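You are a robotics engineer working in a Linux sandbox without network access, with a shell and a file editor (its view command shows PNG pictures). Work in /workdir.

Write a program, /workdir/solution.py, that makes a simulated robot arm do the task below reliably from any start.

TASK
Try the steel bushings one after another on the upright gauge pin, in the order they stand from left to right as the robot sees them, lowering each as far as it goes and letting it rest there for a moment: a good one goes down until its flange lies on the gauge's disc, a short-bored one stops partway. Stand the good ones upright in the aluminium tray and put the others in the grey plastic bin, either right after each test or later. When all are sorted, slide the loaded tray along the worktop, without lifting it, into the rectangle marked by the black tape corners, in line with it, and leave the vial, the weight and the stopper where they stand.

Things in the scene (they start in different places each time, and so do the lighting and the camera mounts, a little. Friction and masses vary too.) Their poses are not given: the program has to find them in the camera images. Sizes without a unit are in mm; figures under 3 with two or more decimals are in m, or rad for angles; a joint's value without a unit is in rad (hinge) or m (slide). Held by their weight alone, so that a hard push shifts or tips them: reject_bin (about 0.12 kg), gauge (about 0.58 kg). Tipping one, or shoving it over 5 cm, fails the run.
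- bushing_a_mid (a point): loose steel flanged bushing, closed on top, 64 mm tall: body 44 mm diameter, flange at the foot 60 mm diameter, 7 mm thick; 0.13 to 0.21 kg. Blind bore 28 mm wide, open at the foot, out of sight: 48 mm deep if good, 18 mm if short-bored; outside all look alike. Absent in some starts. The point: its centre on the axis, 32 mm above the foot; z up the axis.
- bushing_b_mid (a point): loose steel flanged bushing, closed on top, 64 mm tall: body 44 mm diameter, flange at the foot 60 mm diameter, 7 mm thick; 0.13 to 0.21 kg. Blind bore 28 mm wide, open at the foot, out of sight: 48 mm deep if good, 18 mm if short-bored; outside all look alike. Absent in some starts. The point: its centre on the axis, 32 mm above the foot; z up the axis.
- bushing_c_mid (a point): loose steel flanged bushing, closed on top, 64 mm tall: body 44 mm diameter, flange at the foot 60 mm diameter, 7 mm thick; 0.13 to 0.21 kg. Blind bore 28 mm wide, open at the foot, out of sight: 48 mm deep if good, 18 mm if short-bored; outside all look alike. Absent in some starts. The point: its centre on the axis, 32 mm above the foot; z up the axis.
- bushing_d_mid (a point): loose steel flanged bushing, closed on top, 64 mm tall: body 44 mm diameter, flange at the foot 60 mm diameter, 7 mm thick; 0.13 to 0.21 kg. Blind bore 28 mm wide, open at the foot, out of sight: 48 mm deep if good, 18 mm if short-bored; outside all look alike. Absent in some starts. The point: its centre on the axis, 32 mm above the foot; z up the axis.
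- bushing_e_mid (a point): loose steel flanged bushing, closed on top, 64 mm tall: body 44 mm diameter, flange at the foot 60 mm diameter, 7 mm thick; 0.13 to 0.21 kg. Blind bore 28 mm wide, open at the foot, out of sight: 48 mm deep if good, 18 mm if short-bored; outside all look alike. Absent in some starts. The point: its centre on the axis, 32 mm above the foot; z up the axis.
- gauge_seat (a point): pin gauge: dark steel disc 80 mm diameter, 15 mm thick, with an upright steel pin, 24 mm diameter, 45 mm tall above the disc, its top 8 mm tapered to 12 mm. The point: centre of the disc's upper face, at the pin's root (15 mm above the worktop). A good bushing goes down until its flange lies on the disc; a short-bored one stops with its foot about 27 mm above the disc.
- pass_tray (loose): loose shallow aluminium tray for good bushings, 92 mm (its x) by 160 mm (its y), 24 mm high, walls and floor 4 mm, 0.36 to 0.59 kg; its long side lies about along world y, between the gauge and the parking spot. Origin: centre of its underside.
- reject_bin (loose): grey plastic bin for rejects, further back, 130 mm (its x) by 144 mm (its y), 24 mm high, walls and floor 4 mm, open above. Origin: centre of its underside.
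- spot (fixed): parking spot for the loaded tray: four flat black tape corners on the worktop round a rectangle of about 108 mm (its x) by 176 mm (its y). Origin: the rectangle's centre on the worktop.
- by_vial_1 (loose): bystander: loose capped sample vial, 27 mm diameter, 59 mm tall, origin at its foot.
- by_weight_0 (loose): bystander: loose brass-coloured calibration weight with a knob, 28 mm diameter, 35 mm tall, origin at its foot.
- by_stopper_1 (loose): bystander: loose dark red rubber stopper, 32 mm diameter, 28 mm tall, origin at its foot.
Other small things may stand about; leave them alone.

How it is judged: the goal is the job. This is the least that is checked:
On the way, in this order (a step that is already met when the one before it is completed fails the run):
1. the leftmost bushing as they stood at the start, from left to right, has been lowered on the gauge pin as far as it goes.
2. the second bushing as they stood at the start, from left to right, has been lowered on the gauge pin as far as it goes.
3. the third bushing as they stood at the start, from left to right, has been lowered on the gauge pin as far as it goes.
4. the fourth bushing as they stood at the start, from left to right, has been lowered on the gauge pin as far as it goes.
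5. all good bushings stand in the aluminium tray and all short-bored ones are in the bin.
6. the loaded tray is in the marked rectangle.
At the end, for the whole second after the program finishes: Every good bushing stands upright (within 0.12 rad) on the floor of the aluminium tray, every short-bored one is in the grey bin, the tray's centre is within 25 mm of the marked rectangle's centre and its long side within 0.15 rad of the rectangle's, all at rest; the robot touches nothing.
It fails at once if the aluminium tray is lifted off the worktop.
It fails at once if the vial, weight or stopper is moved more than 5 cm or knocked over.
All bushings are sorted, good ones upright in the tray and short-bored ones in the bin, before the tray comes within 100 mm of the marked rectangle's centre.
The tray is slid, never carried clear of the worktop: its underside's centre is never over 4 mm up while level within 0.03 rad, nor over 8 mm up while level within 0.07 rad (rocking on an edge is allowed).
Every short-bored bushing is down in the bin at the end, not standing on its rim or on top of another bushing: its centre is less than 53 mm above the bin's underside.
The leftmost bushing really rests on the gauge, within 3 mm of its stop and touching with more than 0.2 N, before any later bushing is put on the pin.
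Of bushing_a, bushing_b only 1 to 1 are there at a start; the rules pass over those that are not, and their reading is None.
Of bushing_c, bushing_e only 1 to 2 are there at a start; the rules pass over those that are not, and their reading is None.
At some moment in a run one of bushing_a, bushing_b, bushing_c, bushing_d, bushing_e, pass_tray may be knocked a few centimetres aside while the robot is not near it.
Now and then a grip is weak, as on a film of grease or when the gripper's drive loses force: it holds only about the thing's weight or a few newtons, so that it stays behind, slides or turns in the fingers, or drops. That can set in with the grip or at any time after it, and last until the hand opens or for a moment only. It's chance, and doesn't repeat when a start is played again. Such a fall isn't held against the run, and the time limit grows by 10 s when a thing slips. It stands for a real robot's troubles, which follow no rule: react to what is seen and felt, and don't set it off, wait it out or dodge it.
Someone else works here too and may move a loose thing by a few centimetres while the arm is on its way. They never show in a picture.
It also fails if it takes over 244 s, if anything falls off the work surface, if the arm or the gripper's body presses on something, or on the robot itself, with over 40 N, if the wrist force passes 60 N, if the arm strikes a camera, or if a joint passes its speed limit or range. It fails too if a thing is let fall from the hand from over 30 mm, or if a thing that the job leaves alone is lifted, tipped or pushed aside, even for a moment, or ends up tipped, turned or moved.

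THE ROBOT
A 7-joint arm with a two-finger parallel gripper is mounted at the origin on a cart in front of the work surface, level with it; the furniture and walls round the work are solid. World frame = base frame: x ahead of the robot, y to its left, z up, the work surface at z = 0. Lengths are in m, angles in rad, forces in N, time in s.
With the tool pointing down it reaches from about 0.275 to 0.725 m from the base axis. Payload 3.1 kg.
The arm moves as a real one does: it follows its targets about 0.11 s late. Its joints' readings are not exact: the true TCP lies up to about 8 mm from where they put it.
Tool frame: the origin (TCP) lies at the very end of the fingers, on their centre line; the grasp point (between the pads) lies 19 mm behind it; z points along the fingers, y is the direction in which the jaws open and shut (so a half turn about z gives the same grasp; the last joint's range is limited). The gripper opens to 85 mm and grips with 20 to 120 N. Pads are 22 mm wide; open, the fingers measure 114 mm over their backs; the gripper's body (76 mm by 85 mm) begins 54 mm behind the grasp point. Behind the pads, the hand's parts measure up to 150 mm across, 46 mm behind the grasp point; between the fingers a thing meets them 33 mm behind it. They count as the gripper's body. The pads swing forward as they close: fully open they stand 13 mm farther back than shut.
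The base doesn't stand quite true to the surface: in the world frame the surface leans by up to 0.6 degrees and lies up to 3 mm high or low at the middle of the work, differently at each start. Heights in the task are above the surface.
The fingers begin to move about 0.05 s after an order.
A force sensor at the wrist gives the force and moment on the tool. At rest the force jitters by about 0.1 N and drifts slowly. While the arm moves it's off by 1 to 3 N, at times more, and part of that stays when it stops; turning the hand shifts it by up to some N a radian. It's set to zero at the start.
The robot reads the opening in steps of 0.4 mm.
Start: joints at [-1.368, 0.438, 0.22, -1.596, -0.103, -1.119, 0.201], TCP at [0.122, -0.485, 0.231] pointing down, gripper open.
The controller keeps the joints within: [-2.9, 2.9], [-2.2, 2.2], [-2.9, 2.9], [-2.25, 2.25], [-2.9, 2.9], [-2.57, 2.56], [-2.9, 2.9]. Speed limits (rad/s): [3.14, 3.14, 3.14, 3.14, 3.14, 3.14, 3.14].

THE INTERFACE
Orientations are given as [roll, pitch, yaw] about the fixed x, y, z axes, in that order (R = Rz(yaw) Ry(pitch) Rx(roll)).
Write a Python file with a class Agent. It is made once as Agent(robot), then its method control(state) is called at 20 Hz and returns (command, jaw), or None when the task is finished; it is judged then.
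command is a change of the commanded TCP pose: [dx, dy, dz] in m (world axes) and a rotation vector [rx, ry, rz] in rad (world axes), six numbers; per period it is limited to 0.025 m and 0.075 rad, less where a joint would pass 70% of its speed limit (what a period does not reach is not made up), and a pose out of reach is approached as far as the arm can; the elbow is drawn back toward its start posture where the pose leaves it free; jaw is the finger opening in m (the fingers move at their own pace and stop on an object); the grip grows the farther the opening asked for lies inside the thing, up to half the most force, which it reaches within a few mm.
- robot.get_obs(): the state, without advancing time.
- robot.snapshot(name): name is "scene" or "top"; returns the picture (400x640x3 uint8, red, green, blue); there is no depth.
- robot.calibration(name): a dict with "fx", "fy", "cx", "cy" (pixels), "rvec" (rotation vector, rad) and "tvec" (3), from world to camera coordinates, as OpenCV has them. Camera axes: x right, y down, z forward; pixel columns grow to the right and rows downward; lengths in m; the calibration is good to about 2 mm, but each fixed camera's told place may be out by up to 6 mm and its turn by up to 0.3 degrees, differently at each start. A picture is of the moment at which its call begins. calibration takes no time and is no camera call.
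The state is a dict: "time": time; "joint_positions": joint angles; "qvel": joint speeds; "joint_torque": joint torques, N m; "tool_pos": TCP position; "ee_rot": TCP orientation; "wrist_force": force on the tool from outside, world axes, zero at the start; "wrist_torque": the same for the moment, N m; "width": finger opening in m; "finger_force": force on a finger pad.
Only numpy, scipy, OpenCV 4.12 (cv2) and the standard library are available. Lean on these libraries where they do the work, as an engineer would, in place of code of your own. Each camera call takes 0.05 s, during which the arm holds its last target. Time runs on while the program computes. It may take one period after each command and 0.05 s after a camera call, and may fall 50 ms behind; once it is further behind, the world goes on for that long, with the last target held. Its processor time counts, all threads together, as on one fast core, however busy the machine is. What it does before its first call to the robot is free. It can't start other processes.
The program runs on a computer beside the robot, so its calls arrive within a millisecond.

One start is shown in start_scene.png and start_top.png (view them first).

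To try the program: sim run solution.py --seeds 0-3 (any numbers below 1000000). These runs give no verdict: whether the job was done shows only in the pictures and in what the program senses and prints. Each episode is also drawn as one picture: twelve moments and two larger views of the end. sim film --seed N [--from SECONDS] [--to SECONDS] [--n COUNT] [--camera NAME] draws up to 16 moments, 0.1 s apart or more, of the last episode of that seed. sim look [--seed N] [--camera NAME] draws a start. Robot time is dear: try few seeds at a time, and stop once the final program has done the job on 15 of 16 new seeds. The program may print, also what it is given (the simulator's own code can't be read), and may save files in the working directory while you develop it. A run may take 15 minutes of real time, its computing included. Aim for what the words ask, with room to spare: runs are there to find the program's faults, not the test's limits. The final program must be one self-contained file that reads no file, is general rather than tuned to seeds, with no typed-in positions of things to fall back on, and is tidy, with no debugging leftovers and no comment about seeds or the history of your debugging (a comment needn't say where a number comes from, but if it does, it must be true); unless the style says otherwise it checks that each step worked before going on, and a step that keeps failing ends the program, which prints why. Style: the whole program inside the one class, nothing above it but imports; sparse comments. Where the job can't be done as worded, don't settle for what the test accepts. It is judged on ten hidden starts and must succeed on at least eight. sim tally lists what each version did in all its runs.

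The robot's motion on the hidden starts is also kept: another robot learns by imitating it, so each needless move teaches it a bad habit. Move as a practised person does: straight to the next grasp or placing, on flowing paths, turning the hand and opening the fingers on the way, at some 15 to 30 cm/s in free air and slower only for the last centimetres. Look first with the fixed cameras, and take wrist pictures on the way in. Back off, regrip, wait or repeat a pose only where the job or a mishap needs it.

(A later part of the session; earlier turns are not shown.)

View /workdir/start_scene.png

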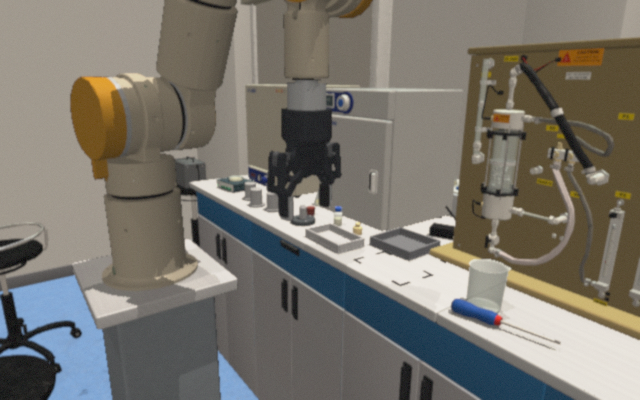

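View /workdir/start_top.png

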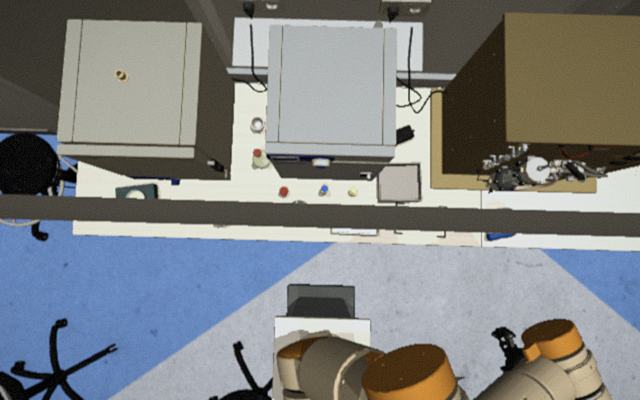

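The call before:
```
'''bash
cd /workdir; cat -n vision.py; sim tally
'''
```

```text
     1	
     2	    # ---- estimator ----
     3	
     4	    def init_filter(self):
     5	        self.mean, self.cov, self.slot = np.zeros(0), np.zeros((0, 0)), {}
     6	        for camera in self.calib:
     7	            self.reset(camera, np.zeros(6), [0.0025] * 3 + [0.0035] * 3)
     8	        self.reset("worktop", np.zeros(3), [0.002, 0.005, 0.005])
     9	        self.reset("arm", np.zeros(9), [0.0035] * 3 + [0.012] * 3 + [0.003] * 3)
    10	        for name in ("held", "before"):
    11	            self.reset(name, np.zeros(3), [0.01] * 3)
    12	
    13	    def reset(self, name, value, sigma):
    14	        if name not in self.slot:
    15	            self.slot[name] = np.arange(len(value)) + len(self.mean)
    16	            self.mean = np.r_[self.mean, value]
    17	            self.cov = block_diag(self.cov, np.eye(len(value)))
    18	        i = self.slot[name]
    19	        self.mean[i] = value
    20	        self.cov[i, :] = self.cov[:, i] = 0
    21	        self.cov[i, i] = np.square(sigma)
    22	
    23	    def linearise(self, model, names):
    24	        value = model()
    25	        jac = np.zeros((len(value), len(self.mean)))
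    26	        for i in np.concatenate([self.slot[n] for n in names]):
    27	            self.mean[i] += 1e-5
    28	            jac[:, i] = (model() - value) / 1e-5
    29	            self.mean[i] -= 1e-5
    30	        return value, jac
    31	
    32	    def fuse(self, jac, error, noise, gate=np.inf):
    33	        spread = jac @ self.cov @ jac.T + noise
    34	        if error @ np.linalg.solve(spread, error) > gate ** 2:
    35	            return False
    36	        gain = np.linalg.solve(spread, jac @ self.cov).T
    37	        self.mean += gain @ error
    38	        self.cov -= gain @ spread @ gain.T
    39	        return True
    40	
    41	    def constrain(self, model, names, sigma, gate=np.inf):
    42	        value, jac = self.linearise(model, names)
    43	        return self.fuse(jac, -value, np.diag(np.square(sigma)), gate)
    44	
    45	    def get(self, name):
    46	        return self.mean[self.slot[name]]
    47	
    48	    def on_top(self, xy, height=0.0):
    49	        level, slope_x, slope_y = self.get("worktop")
    50	        xy = np.asarray(xy)
    51	        z = level + slope_x * (xy[..., :1] - 0.5) + slope_y * xy[..., 1:2] + height
    52	        return np.concatenate([xy[..., :2], z], -1)
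    53	
    54	    def arm_error(self, p):
    55	        azimuth = np.arctan2(p[1], p[0])
    56	        terms = np.array([1.0, np.hypot(p[0], p[1]) - 0.55, azimuth])
    57	        return self.turn(azimuth) @ (terms @ self.get("arm").reshape(3, 3))
    58	
    59	    def where(self, name, tool=None):
    60	        if name in ("collar", "held"):
    61	            tool = self.tool if tool is None else tool
    62	            offset = self.turn(tool[3]) @ self.get("held") if name == "held" else 0
    63	            return tool[:3] + self.arm_error(tool) + offset
    64	        return self.on_top(self.get(name), self.base.get(name, 0.0))
    65	
    66	    def heading(self, name):
    67	        return self.get(name)[2] if name in self.HALF else 0.0
    68	
    69	    def attitude(self, name, tool):
    70	        return self.turn(tool[3], tool[4]) if name == "collar" else self.turn(self.heading(name))
    71	
    72	    def kind(self, name):
    73	        return name if name in self.HALF or name in self.ROUND else "bushing"
    74	
    75	    @staticmethod
    76	    def turn(yaw, lean=0.0):
    77	        c, s, cl, sl = np.cos(yaw), np.sin(yaw), np.cos(lean), np.sin(lean)
    78	        return np.array([[c, -s * cl, -s * sl], [s, c * cl, c * sl], [0, -sl, cl]])
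    79	
    80	    # ---- cameras ----
    81	
    82	    def camera(self, name):
    83	        calib, error = self.calib[name], self.get(name)
    84	        fix = cv2.Rodrigues(error[:3])[0]
    85	        return fix @ cv2.Rodrigues(calib["rvec"])[0], fix @ calib["tvec"] + error[3:]
    86	
    87	    def eye(self, name):
    88	        rot, shift = self.camera(name)
    89	        return -rot.T @ shift
    90	
    91	    def project(self, name, points):
    92	        rot, shift = self.camera(name)
    93	        p, c = points @ rot.T + shift, self.calib[name]
    94	        return p[..., :2] / p[..., 2:] * (c["fx"], c["fy"]) + (c["cx"], c["cy"])
    95	
    96	    def snap(self, camera):
    97	        self.lead = 0.5
    98	        yield
    99	        shot = SimpleNamespace(camera=camera, tool=self.tool, joints=self.joints, image=self.robot.snapshot(camera))
   100	        self.read(self.robot.get_obs())
   101	        self.period_start = time.process_time()
   102	        return shot
   103	
   104	    def snap_both(self):
   105	        top = yield from self.snap("top")
   106	        return [(yield from self.snap("scene")), top]
   107	
   108	    def edges(self, shot, low, high, tape=False):
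   109	        """Edge points (or dark lines) of the world box low..high, with score maps.
   110	
   111	        There is one map per edge direction, and a last one that penalises level edges.
   112	        """
   113	        box = self.project(shot.camera, np.stack(np.meshgrid(*zip(low, high)), -1).reshape(-1, 3))
   114	        size = np.array(shot.image.shape[1::-1])
   115	        start = np.clip(box.min(0) - 8, 0, size - 16).astype(int)
   116	        end = np.clip(box.max(0) + 8, start + 16, size).astype(int)
   117	        image = shot.image[start[1]:end[1], start[0]:end[0]].astype(np.float32)
   118	        image = cv2.resize(image, None, fx=2, fy=2, interpolation=cv2.INTER_CUBIC)
   119	        image = cv2.GaussianBlur(image, (0, 0), 1.0)
   120	        if tape:
   121	            grey = cv2.cvtColor(image, cv2.COLOR_RGB2GRAY)
   122	            strength = 0.3 * cv2.morphologyEx(grey, cv2.MORPH_BLACKHAT, np.ones((9, 9)))
   123	            xx, yy, xy = (cv2.Sobel(grey, -1, *d, ksize=5) for d in ((2, 0), (0, 2), (1, 1)))
   124	        else:
   125	            gx, gy = (cv2.Sobel(image, -1, *d, scale=0.25) for d in ((1, 0), (0, 1)))
   126	            xx, yy, xy = (cv2.transform(p, np.full((1, 3), 1 / 3)) for p in (gx * gx, gy * gy, gx * gy))
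   127	            shade = cv2.dilate(cv2.cvtColor(image, cv2.COLOR_RGB2GRAY), np.ones((7, 7)))
   128	            strength = np.sqrt(xx + yy) * np.clip(190 / (shade + 1), 1.0, 1.8)
   129	        angle = 0.5 * np.arctan2(2 * xy, xx - yy)
   130	        nx, ny = np.cos(angle), np.sin(angle)
   131	        rows, cols = np.indices(angle.shape, np.float32)
   132	        ahead, behind = (cv2.remap(strength, cols + s * nx, rows + s * ny, cv2.INTER_LINEAR,
   133	                                   borderMode=cv2.BORDER_REPLICATE) for s in (1, -1))
   134	        view = SimpleNamespace(camera=shot.camera, tool=shot.tool, origin=start - 0.25)
   135	        view.blind = self.blind_area(shot, view.origin, angle.shape)
   136	        crest = (strength > np.maximum(ahead, behind)) & (strength > 2.2) & (view.blind == 0)
   137	        peak, ahead, behind, angle = strength[crest], ahead[crest], behind[crest], angle[crest]
   138	        view.normal = np.c_[nx[crest], ny[crest]]
   139	        offset = 0.5 * (ahead - behind) / (2 * peak - ahead - behind)
   140	        view.pixel = view.origin + (np.c_[cols[crest], rows[crest]] + offset[:, None] * view.normal) / 2
   141	        view.weight = peak ** 2 / (peak ** 2 + (100 if tape else 20))
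   142	        view.tree = cKDTree(np.c_[view.pixel, 2 * np.cos(2 * angle), 2 * np.sin(2 * angle)])
   143	        yield self.BUSY
   144	        view.maps = np.zeros((self.BINS + 1,) + crest.shape, np.float32)
   145	        view.maps[-1][crest] = -4.0 * peak ** 2 / (peak ** 2 + 80) * (peak > 4) * view.normal[:, 1] ** 2
   146	        view.maps[-1] = cv2.GaussianBlur(view.maps[-1], (9, 9), 1.6)
   147	        for k, layer in enumerate(view.maps[:-1]):
   148	            agree = np.exp(-(np.sin(angle - k * np.pi / self.BINS) / 0.42) ** 2)
   149	            layer[crest] = 4.0 * view.weight * agree
   150	            layer[:] = np.minimum(cv2.GaussianBlur(layer, (9, 9), 1.6), 1.0) - 0.25
   151	        view.maps *= view.blind == 0
   152	        yield self.BUSY
   153	        return view
   154	
   155	    def blind_area(self, shot, origin, shape):
   156	        blind = np.ones(shape, np.uint8)
   157	        blind[2:-2, 2:-2] = 0
   158	        if shot.camera != "top":
   159	            return blind
   160	        # Ceiling fittings hide whole strips of the worktop.
   161	        xs, ys = np.arange(0.3, 0.8, 0.002), np.linspace(-0.7, 0.7, 100)
   162	        grid = self.project("top", self.on_top(np.stack(np.meshgrid(xs, ys, indexing="ij"), -1)))
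   163	        strips = cv2.remap(shot.image, grid.astype(np.float32), None, cv2.INTER_LINEAR)
   164	        level = np.percentile(strips.mean(2), 97, axis=1)
   165	        for row in grid[level < 0.75 * level.max()]:
   166	            ends = np.int32(2 * (row[[0, -1]] - origin))
   167	            cv2.line(blind, ends[0], ends[1], 1, 8)
   168	        for a, b, radius in self.limbs(shot):
   169	            ends = 2 * (self.project("top", np.array([a, b, b + (0, radius, 0)])) - origin)
   170	            cv2.line(blind, np.int32(ends[0]), np.int32(ends[1]), 1, int(2 * np.linalg.norm(ends[2] - ends[1])))
   171	        return blind
   172	
   173	    def limbs(self, shot):
   174	        """The arm from the elbow down, as capsules."""
   175	        q, tip = shot.joints, shot.tool[:3]
   176	        jaws, _, back = self.turn(*shot.tool[3:]).T
   177	        upper = Rotation.from_euler("ZYZ", q[:3])
   178	        _, left, forearm = (upper * Rotation.from_euler("YZ", [-q[3], q[4]])).as_matrix().T
   179	        wrist = tip + 0.36 * back
   180	        elbow = wrist + 0.074 * left - 0.327 * forearm
   181	        capsules = [(tip + 0.1 * back, wrist, 0.042), (wrist, wrist + 0.11 * left, 0.062),
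   182	                    (elbow, wrist + 0.074 * left, 0.06), (elbow, elbow + upper.apply([0, 0.15, 0]), 0.08)]
   183	        return capsules + [(tip + 0.04 * s * jaws, tip + 0.05 * s * jaws + 0.11 * back, 0.022) for s in (1, -1)]
   184	
   185	    # ---- outlines ----
   186	
   187	    @staticmethod
   188	    def hidden(points, eye, solids):
   189	        ray, out = eye - points, np.zeros(len(points), bool)
   190	        for centre, (radius, bottom, top) in solids:
   191	            p = points - centre
   192	            span = np.sort(np.c_[bottom - p[:, 2], top - p[:, 2]] / ray[:, 2:], 1).clip(0, 1)
   193	            nearest = -(p[:, :2] * ray[:, :2]).sum(1) / (ray[:, :2] ** 2).sum(1)
   194	            t = nearest.clip(span[:, 0], span[:, 1])
   195	            inside = np.linalg.norm(p[:, :2] + t[:, None] * ray[:, :2], axis=1) < radius - 3e-4
   196	            out |= inside & (span[:, 1] - span[:, 0] > 1e-6)
   197	        return out
   198	
   199	    @staticmethod
   200	    def segment(a, b, spacing):
   201	        a, b = np.array(a), np.array(b)
   202	        n = max(1, round(np.linalg.norm(b - a) / spacing))
   203	        step = (b - a) / n
   204	        return np.c_[a + (np.arange(n)[:, None] + 0.5) * step, np.tile(step, (n, 1))]
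   205	
   206	    def round_outline(self, kind, eye, spacing):
   207	        side = np.array([-eye[1], eye[0], 0]) / np.hypot(eye[0], eye[1])
   208	        steep = eye[2] > np.hypot(eye[0], eye[1])
   209	        faint = {"collar": (0.135, 0.213), "bushing": (0.0,) if steep else (0.007,), "gauge": (0.057,) * int(steep)}
   210	        parts = []
   211	        for radius, bottom, top in self.ROUND[kind]:
   212	            n = round(2 * np.pi * radius / spacing)
   213	            a = np.arange(n) * 2 * np.pi / n
   214	            for z in (bottom, top):
   215	                if z not in faint[kind]:
   216	                    parts.append(np.c_[radius * np.cos(a), radius * np.sin(a), np.full(n, z),
   217	                                       -spacing * np.sin(a), spacing * np.cos(a), np.zeros(n)])
   218	            parts += [self.segment(s * side + (0, 0, bottom), s * side + (0, 0, top), spacing)
   219	                      for s in (radius, -radius)]
   220	        line = np.vstack(parts)
   221	        return line[~self.hidden(line[:, :3], eye, [(np.zeros(3), c) for c in self.ROUND[kind]])]
   222	
   223	    def box_outline(self, kind, eye, spacing):
   224	        half = np.r_[self.HALF[kind], 0]
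   225	        signs = np.array([[1, 1, 0], [-1, 1, 0], [-1, -1, 0], [1, -1, 0]])
   226	        parts = []
   227	        for a, b in zip(signs, np.roll(signs, 1, 0)):
   228	            if kind == "spot":
   229	                parts += [self.segment(p * half, p * half + 0.014 * (q - p), spacing / 2)
   230	                          for p, q in ((a, b), (b, a))]
   231	                continue
   232	            rim, inner, up = half - self.WALL / 2, half - self.WALL, np.array([0, 0, 1.0])
   233	            parts.append(self.segment(a * rim + self.RIM * up, b * rim + self.RIM * up, spacing))
   234	            if eye[2] > np.hypot(eye[0], eye[1]):
   235	                continue
   236	            if (a + b) @ (eye - a * half) > 0:
   237	                parts.append(self.segment(a * half, b * half, spacing))
   238	            else:
   239	                floor = self.segment(a * inner + self.WALL * up, b * inner + self.WALL * up, spacing)
   240	                leaves = floor[:, :3] + eye * (self.RIM - self.WALL) / eye[2]
   241	                parts.append(floor[(np.abs(leaves) < inner)[:, :2].all(1)])
   242	            if a[0] * eye[0] > 0 or a[1] * eye[1] > 0:
   243	                parts.append(self.segment(a * half, a * half + self.RIM * up, spacing))
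   244	        return np.vstack(parts)
   245	
   246	    def outline(self, camera, kind, centre, rot, spacing):
   247	        """Visible outline: offsets from the centre, image normals and image lengths."""
   248	        shape = self.round_outline if kind in self.ROUND else self.box_outline
   249	        line = shape(kind, (self.eye(camera) - centre) @ rot, spacing)
   250	        points, steps = line[:, :3] @ rot.T, line[:, 3:] @ rot.T
   251	        along = self.project(camera, centre + points + steps) - self.project(camera, centre + points)
   252	        length = np.linalg.norm(along, axis=1) + 1e-9
   253	        return points, along[:, ::-1] * (1, -1) / length[:, None], length
   254	
   255	    def support(self, view, kind, centres, yaw=0.0, spacing=0.007, bare=True):
   256	        """Edge support, in pixels of outline, for a thing at each of some nearby centres."""
   257	        points, normal, length = self.outline(view.camera, kind, centres.mean(0), self.turn(yaw), spacing)
   258	        layer = np.rint(np.arctan2(normal[:, 1], normal[:, 0]) * self.BINS / np.pi).astype(np.int32) % self.BINS
   259	        if bare and kind == "bushing" and view.camera == "scene":
   260	            # A bushing's smooth side shows no level edges.
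   261	            sight = self.eye("scene") - centres[0]
< truncated lines 262-274 >
... width + u) @ np.float32(length)
   275	
   276	    def search(self, views, kind, low, high, step, yaws=(0.0,), height=0.0):
   277	        """Rows of x, y, yaw, support over a grid on the worktop."""
   278	        rows = []
   279	        xs, ys = (np.arange(low[k], high[k], step) for k in (0, 1))
   280	        for strip in np.array_split(ys, max(1, round(len(ys) * step / 0.12))):
   281	            xy = np.stack(np.meshgrid(xs, strip), -1).reshape(-1, 2)
   282	            centres = self.on_top(xy, height)
   283	            spacing = 0.007 if kind in self.ROUND else 0.012
   284	            for yaw in yaws:
   285	                score = sum(self.support(v, kind, centres, yaw, spacing) for v in views)
   286	                rows.append(np.c_[xy, np.full(len(xy), yaw), score])
   287	                yield self.BUSY
   288	        return np.vstack(rows)
   289	
   290	    def cover(self, view, kind, centre, yaw=0.0):
   291	        """Takes a thing that has been explained out of the score maps."""
   292	        points = self.outline(view.camera, kind, centre, self.turn(yaw), 0.007)[0]
   293	        hull = cv2.convexHull(np.int32(2 * (self.project(view.camera, centre + points) - view.origin) + 0.5))
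   294	        mask = np.zeros_like(view.blind)
   295	        cv2.fillConvexPoly(mask, hull, 1)
   296	        cv2.polylines(mask, [hull], True, 1, 4)
   297	        view.maps[:, mask > 0] = 0
   298	
   299	    def sight(self, view, name, least=0.3, blockers=()):
   300	        """Fits a thing's outline near where it is expected and feeds the filter."""
   301	        kind, camera = self.kind(name), view.camera
   302	        centre = self.where(name, view.tool)
   303	        points, normal, length = self.outline(camera, kind, centre, self.attitude(name, view.tool), 0.004)
   304	        solids = [(self.where(b, view.tool), c) for b in blockers if b != name for c in self.ROUND[self.kind(b)]]
   305	        keep = ~self.hidden(centre + points, self.eye(camera), solids)
   306	        if name == "held":
   307	            in_hand = (centre + points - self.where("collar", view.tool)) @ self.turn(*view.tool[3:])
   308	            keep &= (in_hand[:, 2] < -0.002) | (in_hand[:, 1] < -0.016)
   309	        whole = length.sum()
   310	        points, normal, length = points[keep], normal[keep], length[keep]
   311	        if len(points) < 8:
   312	            return False
   313	        anchor = points.mean(0) * (name not in self.HALF)
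   314	        names = [camera] + {"collar": ["arm"], "held": ["arm", "held"]}.get(name, ["worktop", name])
   315	        _, jac = self.linearise(lambda: np.r_[self.project(camera, self.where(name, view.tool) + anchor),
   316	                                              self.heading(name)], names)
   317	        expected = jac @ self.cov @ jac.T + np.diag([0.3, 0.3, 1e-4])
   318	        pixel = self.project(camera, centre + points)
   319	        spin = self.project(camera, centre + points @ self.turn(0.01).T) - pixel
   320	        lever = np.c_[normal, (spin * normal).sum(1) * (100 if name in self.HALF else 0)]
   321	
   322	        angle = np.arctan2(normal[:, 1], normal[:, 0])
   323	        layer = np.rint(angle * self.BINS / np.pi).astype(int) % self.BINS
   324	        reach = np.minimum(3.5 * np.sqrt(expected.diagonal()[:2]), 9)
   325	        shifts = np.stack(np.meshgrid(*[np.arange(-int(r), int(r) + 0.1, 0.5) for r in reach]), -1).reshape(-1, 2)
   326	        cells = np.rint(2 * (pixel + shifts[:, None] - view.origin)).astype(int)
   327	        cells = cells.clip(0, np.array(view.blind.shape[::-1]) - 1)
   328	        score = view.maps[layer, cells[..., 1], cells[..., 0]] @ length
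   329	        best = np.argmax(score - 2 * (shifts @ np.linalg.inv(expected[:2, :2]) * shifts).sum(1))
   330	        visible = view.blind[cells[best, :, 1], cells[best, :, 0]] == 0
   331	        if length @ visible < 0.12 * whole or not len(view.pixel):
   332	            return False
   333	
   334	        fit = np.r_[shifts[best], 0.0]
   335	        direction = 2 * np.c_[np.cos(2 * angle), np.sin(2 * angle)]
   336	        for tolerance in (1.2, 1.0, 0.8, 0.8):
   337	            moved = pixel + fit[:2] + spin * 100 * fit[2]
   338	            distance, near = view.tree.query(np.c_[moved, direction])
   339	            gap = ((view.pixel[near] - moved) * normal).sum(1)
   340	            weight = length * visible * view.weight[near] * (distance < 2.2) / (1 + (gap / tolerance) ** 2) ** 2
   341	            information = lever.T @ (lever * weight[:, None]) + np.diag([0.02, 0.02, 1.0])
   342	            fit += np.linalg.solve(information + np.diag([0.5, 0.5, 0]), lever.T @ (weight * gap))
   343	        if weight.sum() < least * (length @ visible):
   344	            return False
   345	        bias = 0.5 if name in self.HALF and camera == "scene" else 0.25
   346	        noise = 0.8 * np.linalg.inv(information) + np.diag(np.square([bias, bias, 0.011]))
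   347	        return self.fuse(jac, fit, noise, gate=4.5)
   348	
   349	    # ---- finding things ----
   350	
   351	    def survey(self, top, scene):
   352	        """Finds the fixtures in the scene picture and ties the two cameras together on them."""
   353	        self.init_filter()
   354	        low, high = np.array([0.36, -0.55, 0.0]), np.array([0.72, 0.3, 0.07])
   355	        margin = np.array([0.08, 0.1, 0.0])
   356	        views = {}
   357	        for shot in (scene, top):
   358	            for tape in (False, True):
   359	                views[shot.camera, tape] = yield from self.edges(shot, low - margin, high + margin, tape)
   360	        for name in ("bin", "tray", "gauge", "spot"):
   361	            view = views["scene", name == "spot"]
   362	            boxy = name in self.HALF
   363	            rows = yield from self.search([view], name, low, high, 0.006 if boxy else 0.004,
   364	                                          np.arange(-0.24, 0.25, 0.08) if boxy else (0.0,))
   365	            x, y, yaw, _ = rows[rows[:, 3].argmax()]
   366	            self.reset(name, [x, y, yaw][:2 + boxy], [0.04, 0.04, 0.1][:2 + boxy])
   367	            if not self.sight(view, name, 0.2):
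   368	                print(f"{self.now:.1f} s: cannot see the {name}")
   369	                return False
   370	            for tape in (False, True):
   371	                self.cover(views["scene", tape], name, self.where(name), self.heading(name))
   372	        for name in ("gauge", "spot", "tray", "bin"):
   373	            self.sight(views["top", name == "spot"], name)
   374	            yield self.BUSY
   375	        return True
   376	
   377	    def bushings(self):
   378	        return self.row + self.placed["tray"] + self.placed["bin"]
   379	
   380	    def refit(self, name, views, guess, sigma):
   381	        """Measures a thing afresh; what was known of it still counts unless it has moved."""
   382	        size, old = len(guess), self.get(name)
   383	        units = np.array([1, 1, 0.08])[:size]
   384	
   385	        def change():
   386	            return (self.get(name) - self.get("before")[:size]) * units
   387	
   388	        known = self.mean.copy(), self.cov.copy()
   389	        self.reset("before", np.r_[old, 0.0][:3], [0.3] * 3)
   390	        self.constrain(change, [name, "before"], [0.0005] * size)
   391	        self.reset(name, guess, sigma)
   392	        seen = any([self.sight(view, name, 0.22, self.bushings()) for view in views])
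   393	        distance = np.linalg.norm(change())
   394	        agrees = self.constrain(change, [name, "before"], [1e-4] * size, 3.5)
   395	        if seen and not agrees and distance > 0.009:
   396	            print(f"{self.now:.1f} s: {name} has moved by {1000 * distance:.0f} mm")
   397	        elif not (seen and agrees) or (name in self.HALF and len(views) == 1):
   398	            # Looking at a box again from the same slant would only pile up that view's bias.
   399	            self.mean, self.cov = known
   400	        return seen
   401	
   402	    def views_round(self, shots, centre, margin, others):
   403	        views, margin = [], np.r_[margin, 0.0]
   404	        for shot in shots:
   405	            view = yield from self.edges(shot, centre - margin, centre + margin + (0, 0, 0.07))
   406	            for other in others:
   407	                self.cover(view, self.kind(other), self.where(other, shot.tool))
   408	            views.append(view)
   409	        return views
   410	
   411	    def scan_row(self, shots, expected):
   412	        """Lists the bushings that stand left of the gauge, leftmost first."""
   413	        gauge = self.where("gauge")
   414	        centre, reach = gauge + (-0.005, 0.215, 0.0), np.array([0.12, 0.245, 0.0])
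   415	        views = yield from self.views_round(shots, centre, reach[:2] + 0.03, ["gauge"])
   416	        maps = [view.maps.copy() for view in views]
   417	        spots = []
   418	        while len(spots) + len(self.bushings()) - len(self.row) < 4:
   419	            rows = yield from self.search(views, "bushing", centre - reach, centre + reach, 0.003)
   420	            for other, distance in [(gauge, 0.064)] + [(s, 0.056) for s in spots]:
   421	                rows = rows[np.linalg.norm(rows[:, :2] - other[:2], axis=1) > distance]
   422	            for name in self.row:
   423	                rows[np.linalg.norm(rows[:, :2] - self.get(name), axis=1) < 0.006, 3] += 5
   424	            if spots and not self.found:
   425	                rows[:, 3] -= np.minimum(3 * ((rows[:, 0] - np.mean(spots, 0)[0]) / 0.04) ** 4, 14)
   426	            best = rows[rows[:, 3].argmax()]
   427	            if best[3] < (2 if len(spots) < expected else 10 if self.found else 5):
   428	                break
   429	            spots.append(best[:2])
   430	            for view in views:
   431	                self.cover(view, "bushing", self.on_top(best))
   432	        for view, saved in zip(views, maps):
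   433	            view.maps = saved
   434	        known, self.row = self.row, []
   435	        spots.sort(key=lambda s: -s[1])
   436	        for spot in spots:
   437	            name = min(known, key=lambda n: np.linalg.norm(self.get(n) - spot), default=None)
   438	            if name and (len(spots) == expected or np.linalg.norm(self.get(name) - spot) < 0.04):
   439	                known.remove(name)
   440	            else:
   441	                self.found += 1
   442	                name = f"bushing {self.found}"
   443	                self.reset(name, spot, [0.01] * 2)
   444	            self.row.append(name)
   445	        for name, spot in zip(self.row[::-1], spots[::-1]):
   446	            self.refit(name, views, spot, [0.008] * 2)
   447	            yield self.BUSY
   448	
   449	    def track(self, name, shots, reach=0.075):
   450	        """Looks for a thing round its last place, in case it has been moved."""
   451	        centre, boxy = self.where(name), name in self.HALF
   452	        others = [b for b in self.bushings() if b != name]
   453	        if np.linalg.norm(centre - self.where("gauge")) > 0.06:
   454	            others.append("gauge")
   455	        views = yield from self.views_round(shots, centre, np.add(self.HALF.get(name, (0.04, 0.04)), reach),
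   456	                                            others + ["held"] * self.holding)
   457	        yaw = self.heading(name)
   458	        rows = yield from self.search(views, self.kind(name), centre - reach, centre + reach, 0.003 + 0.001 * boxy,
   459	                                      yaw + np.arange(-4, 5) * 0.07 if boxy else (0.0,), self.base.get(name, 0.0))
   460	        distance = np.linalg.norm((rows[:, :3] - (centre[0], centre[1], yaw)) * (1, 1, 0.08), axis=1)
   461	        best = rows[np.argmax(rows[:, 3] - np.minimum(distance / 0.003, 5 + 50 * distance))]
   462	        size = 2 + boxy
   463	        if best[3] < 2 or not self.refit(name, views, best[:size], [0.008, 0.008, 0.06][:size]):
   464	            return False
   465	        self.carry_along(name, centre, yaw)
   466	        return True
   467	
   468	    def carry_along(self, box, centre, yaw):
   469	        for name in self.placed.get(box, []):
   470	            moved = self.where(box) + self.turn(self.heading(box) - yaw) @ (self.where(name) - centre)
   471	            if np.linalg.norm(moved - self.where(name)) > 0.005:
   472	                self.reset(name, moved[:2], [0.003] * 2)
   473	
   474	    def watch_hand(self, shot):
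   475	        """Sights the hand, and the bushing in it, to tie the arm to the cameras."""
   476	        ends = shot.tool[:3] + np.array([(0, 0, -0.045), 0.2 * self.turn(*shot.tool[3:])[:, 2]])
   477	        view = yield from self.edges(shot, ends.min(0) - 0.04, ends.max(0) + 0.04)
   478	        self.sight(view, "collar")
   479	        if not self.holding:
   480	            return
   481	        slides = np.arange(-0.036, 0.031, 0.002)
   482	        feet = self.where("held", shot.tool) + np.outer(slides, [0, 0, 1])
   483	        across = 0.002 * self.turn(shot.tool[3])[:, 1]
   484	        score = np.max([self.support(view, "bushing", feet + k * across, 0.0, 0.004, False) for k in (-1, 0, 1)], 0)
   485	        slide = slides[score.argmax()]
   486	        if abs(slide) > 0.007 and score.max() > score[np.abs(slides) < 0.005].max() + 4.5:
   487	            print(f"{self.now:.1f} s: the bushing has slid {1000 * slide:.0f} mm in the fingers")
   488	            self.reset("held", self.get("held") + (0, 0, slide), [0.0005, 0.003, 0.003])
   489	            self.slipped = True
   490	        self.sight(view, "held", 0.22, self.bushings())
version 1, probe0.py: 2 runs, on seeds 0-1; peak wrist force 2 N, highest fall 0 mm, largest shift of a thing to be left alone 0 mm
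version 2, probe1.py: 26 runs, on seeds 0-4,11-12,20,23,25,29,32,43-45,50,52,56,62,65-68,70,76-77; peak wrist force 3 N, highest fall 0 mm, largest shift of a thing to be left alone 0 mm
version 3, devrun.py: 1 runs, on seeds 2; peak wrist force 41 N, highest fall 0 mm, largest shift of a thing to be left alone 0 mm
version 4, devrun.py: 1 runs, on seeds 2; peak wrist force 61 N, highest fall 0 mm, largest shift of a thing to be left alone 0 mm
version 5, devrun.py: 1 runs, on seeds 2; peak wrist force 34 N, highest fall 0 mm, largest shift of a thing to be left alone 0 mm
version 6, devrun.py: 3 runs, on seeds 0,20,43; peak wrist force 48 N, highest fall 0 mm, largest shift of a thing to be left alone 0 mm
version 7, devrun.py: 4 runs, on seeds 1,3-5; peak wrist force 25 N, highest fall 0 mm, largest shift of a thing to be left alone 0 mm
version 8, devrun.py: 6 runs, on seeds 6-11; peak wrist force 28 N, highest fall 0 mm, largest shift of a thing to be left alone 0 mm
version 9, injrun.py: 2 runs, on seeds 12-13; peak wrist force 36 N, highest fall 0 mm, largest shift of a thing to be left alone 0 mm
The program as it stands hasn't run.
```

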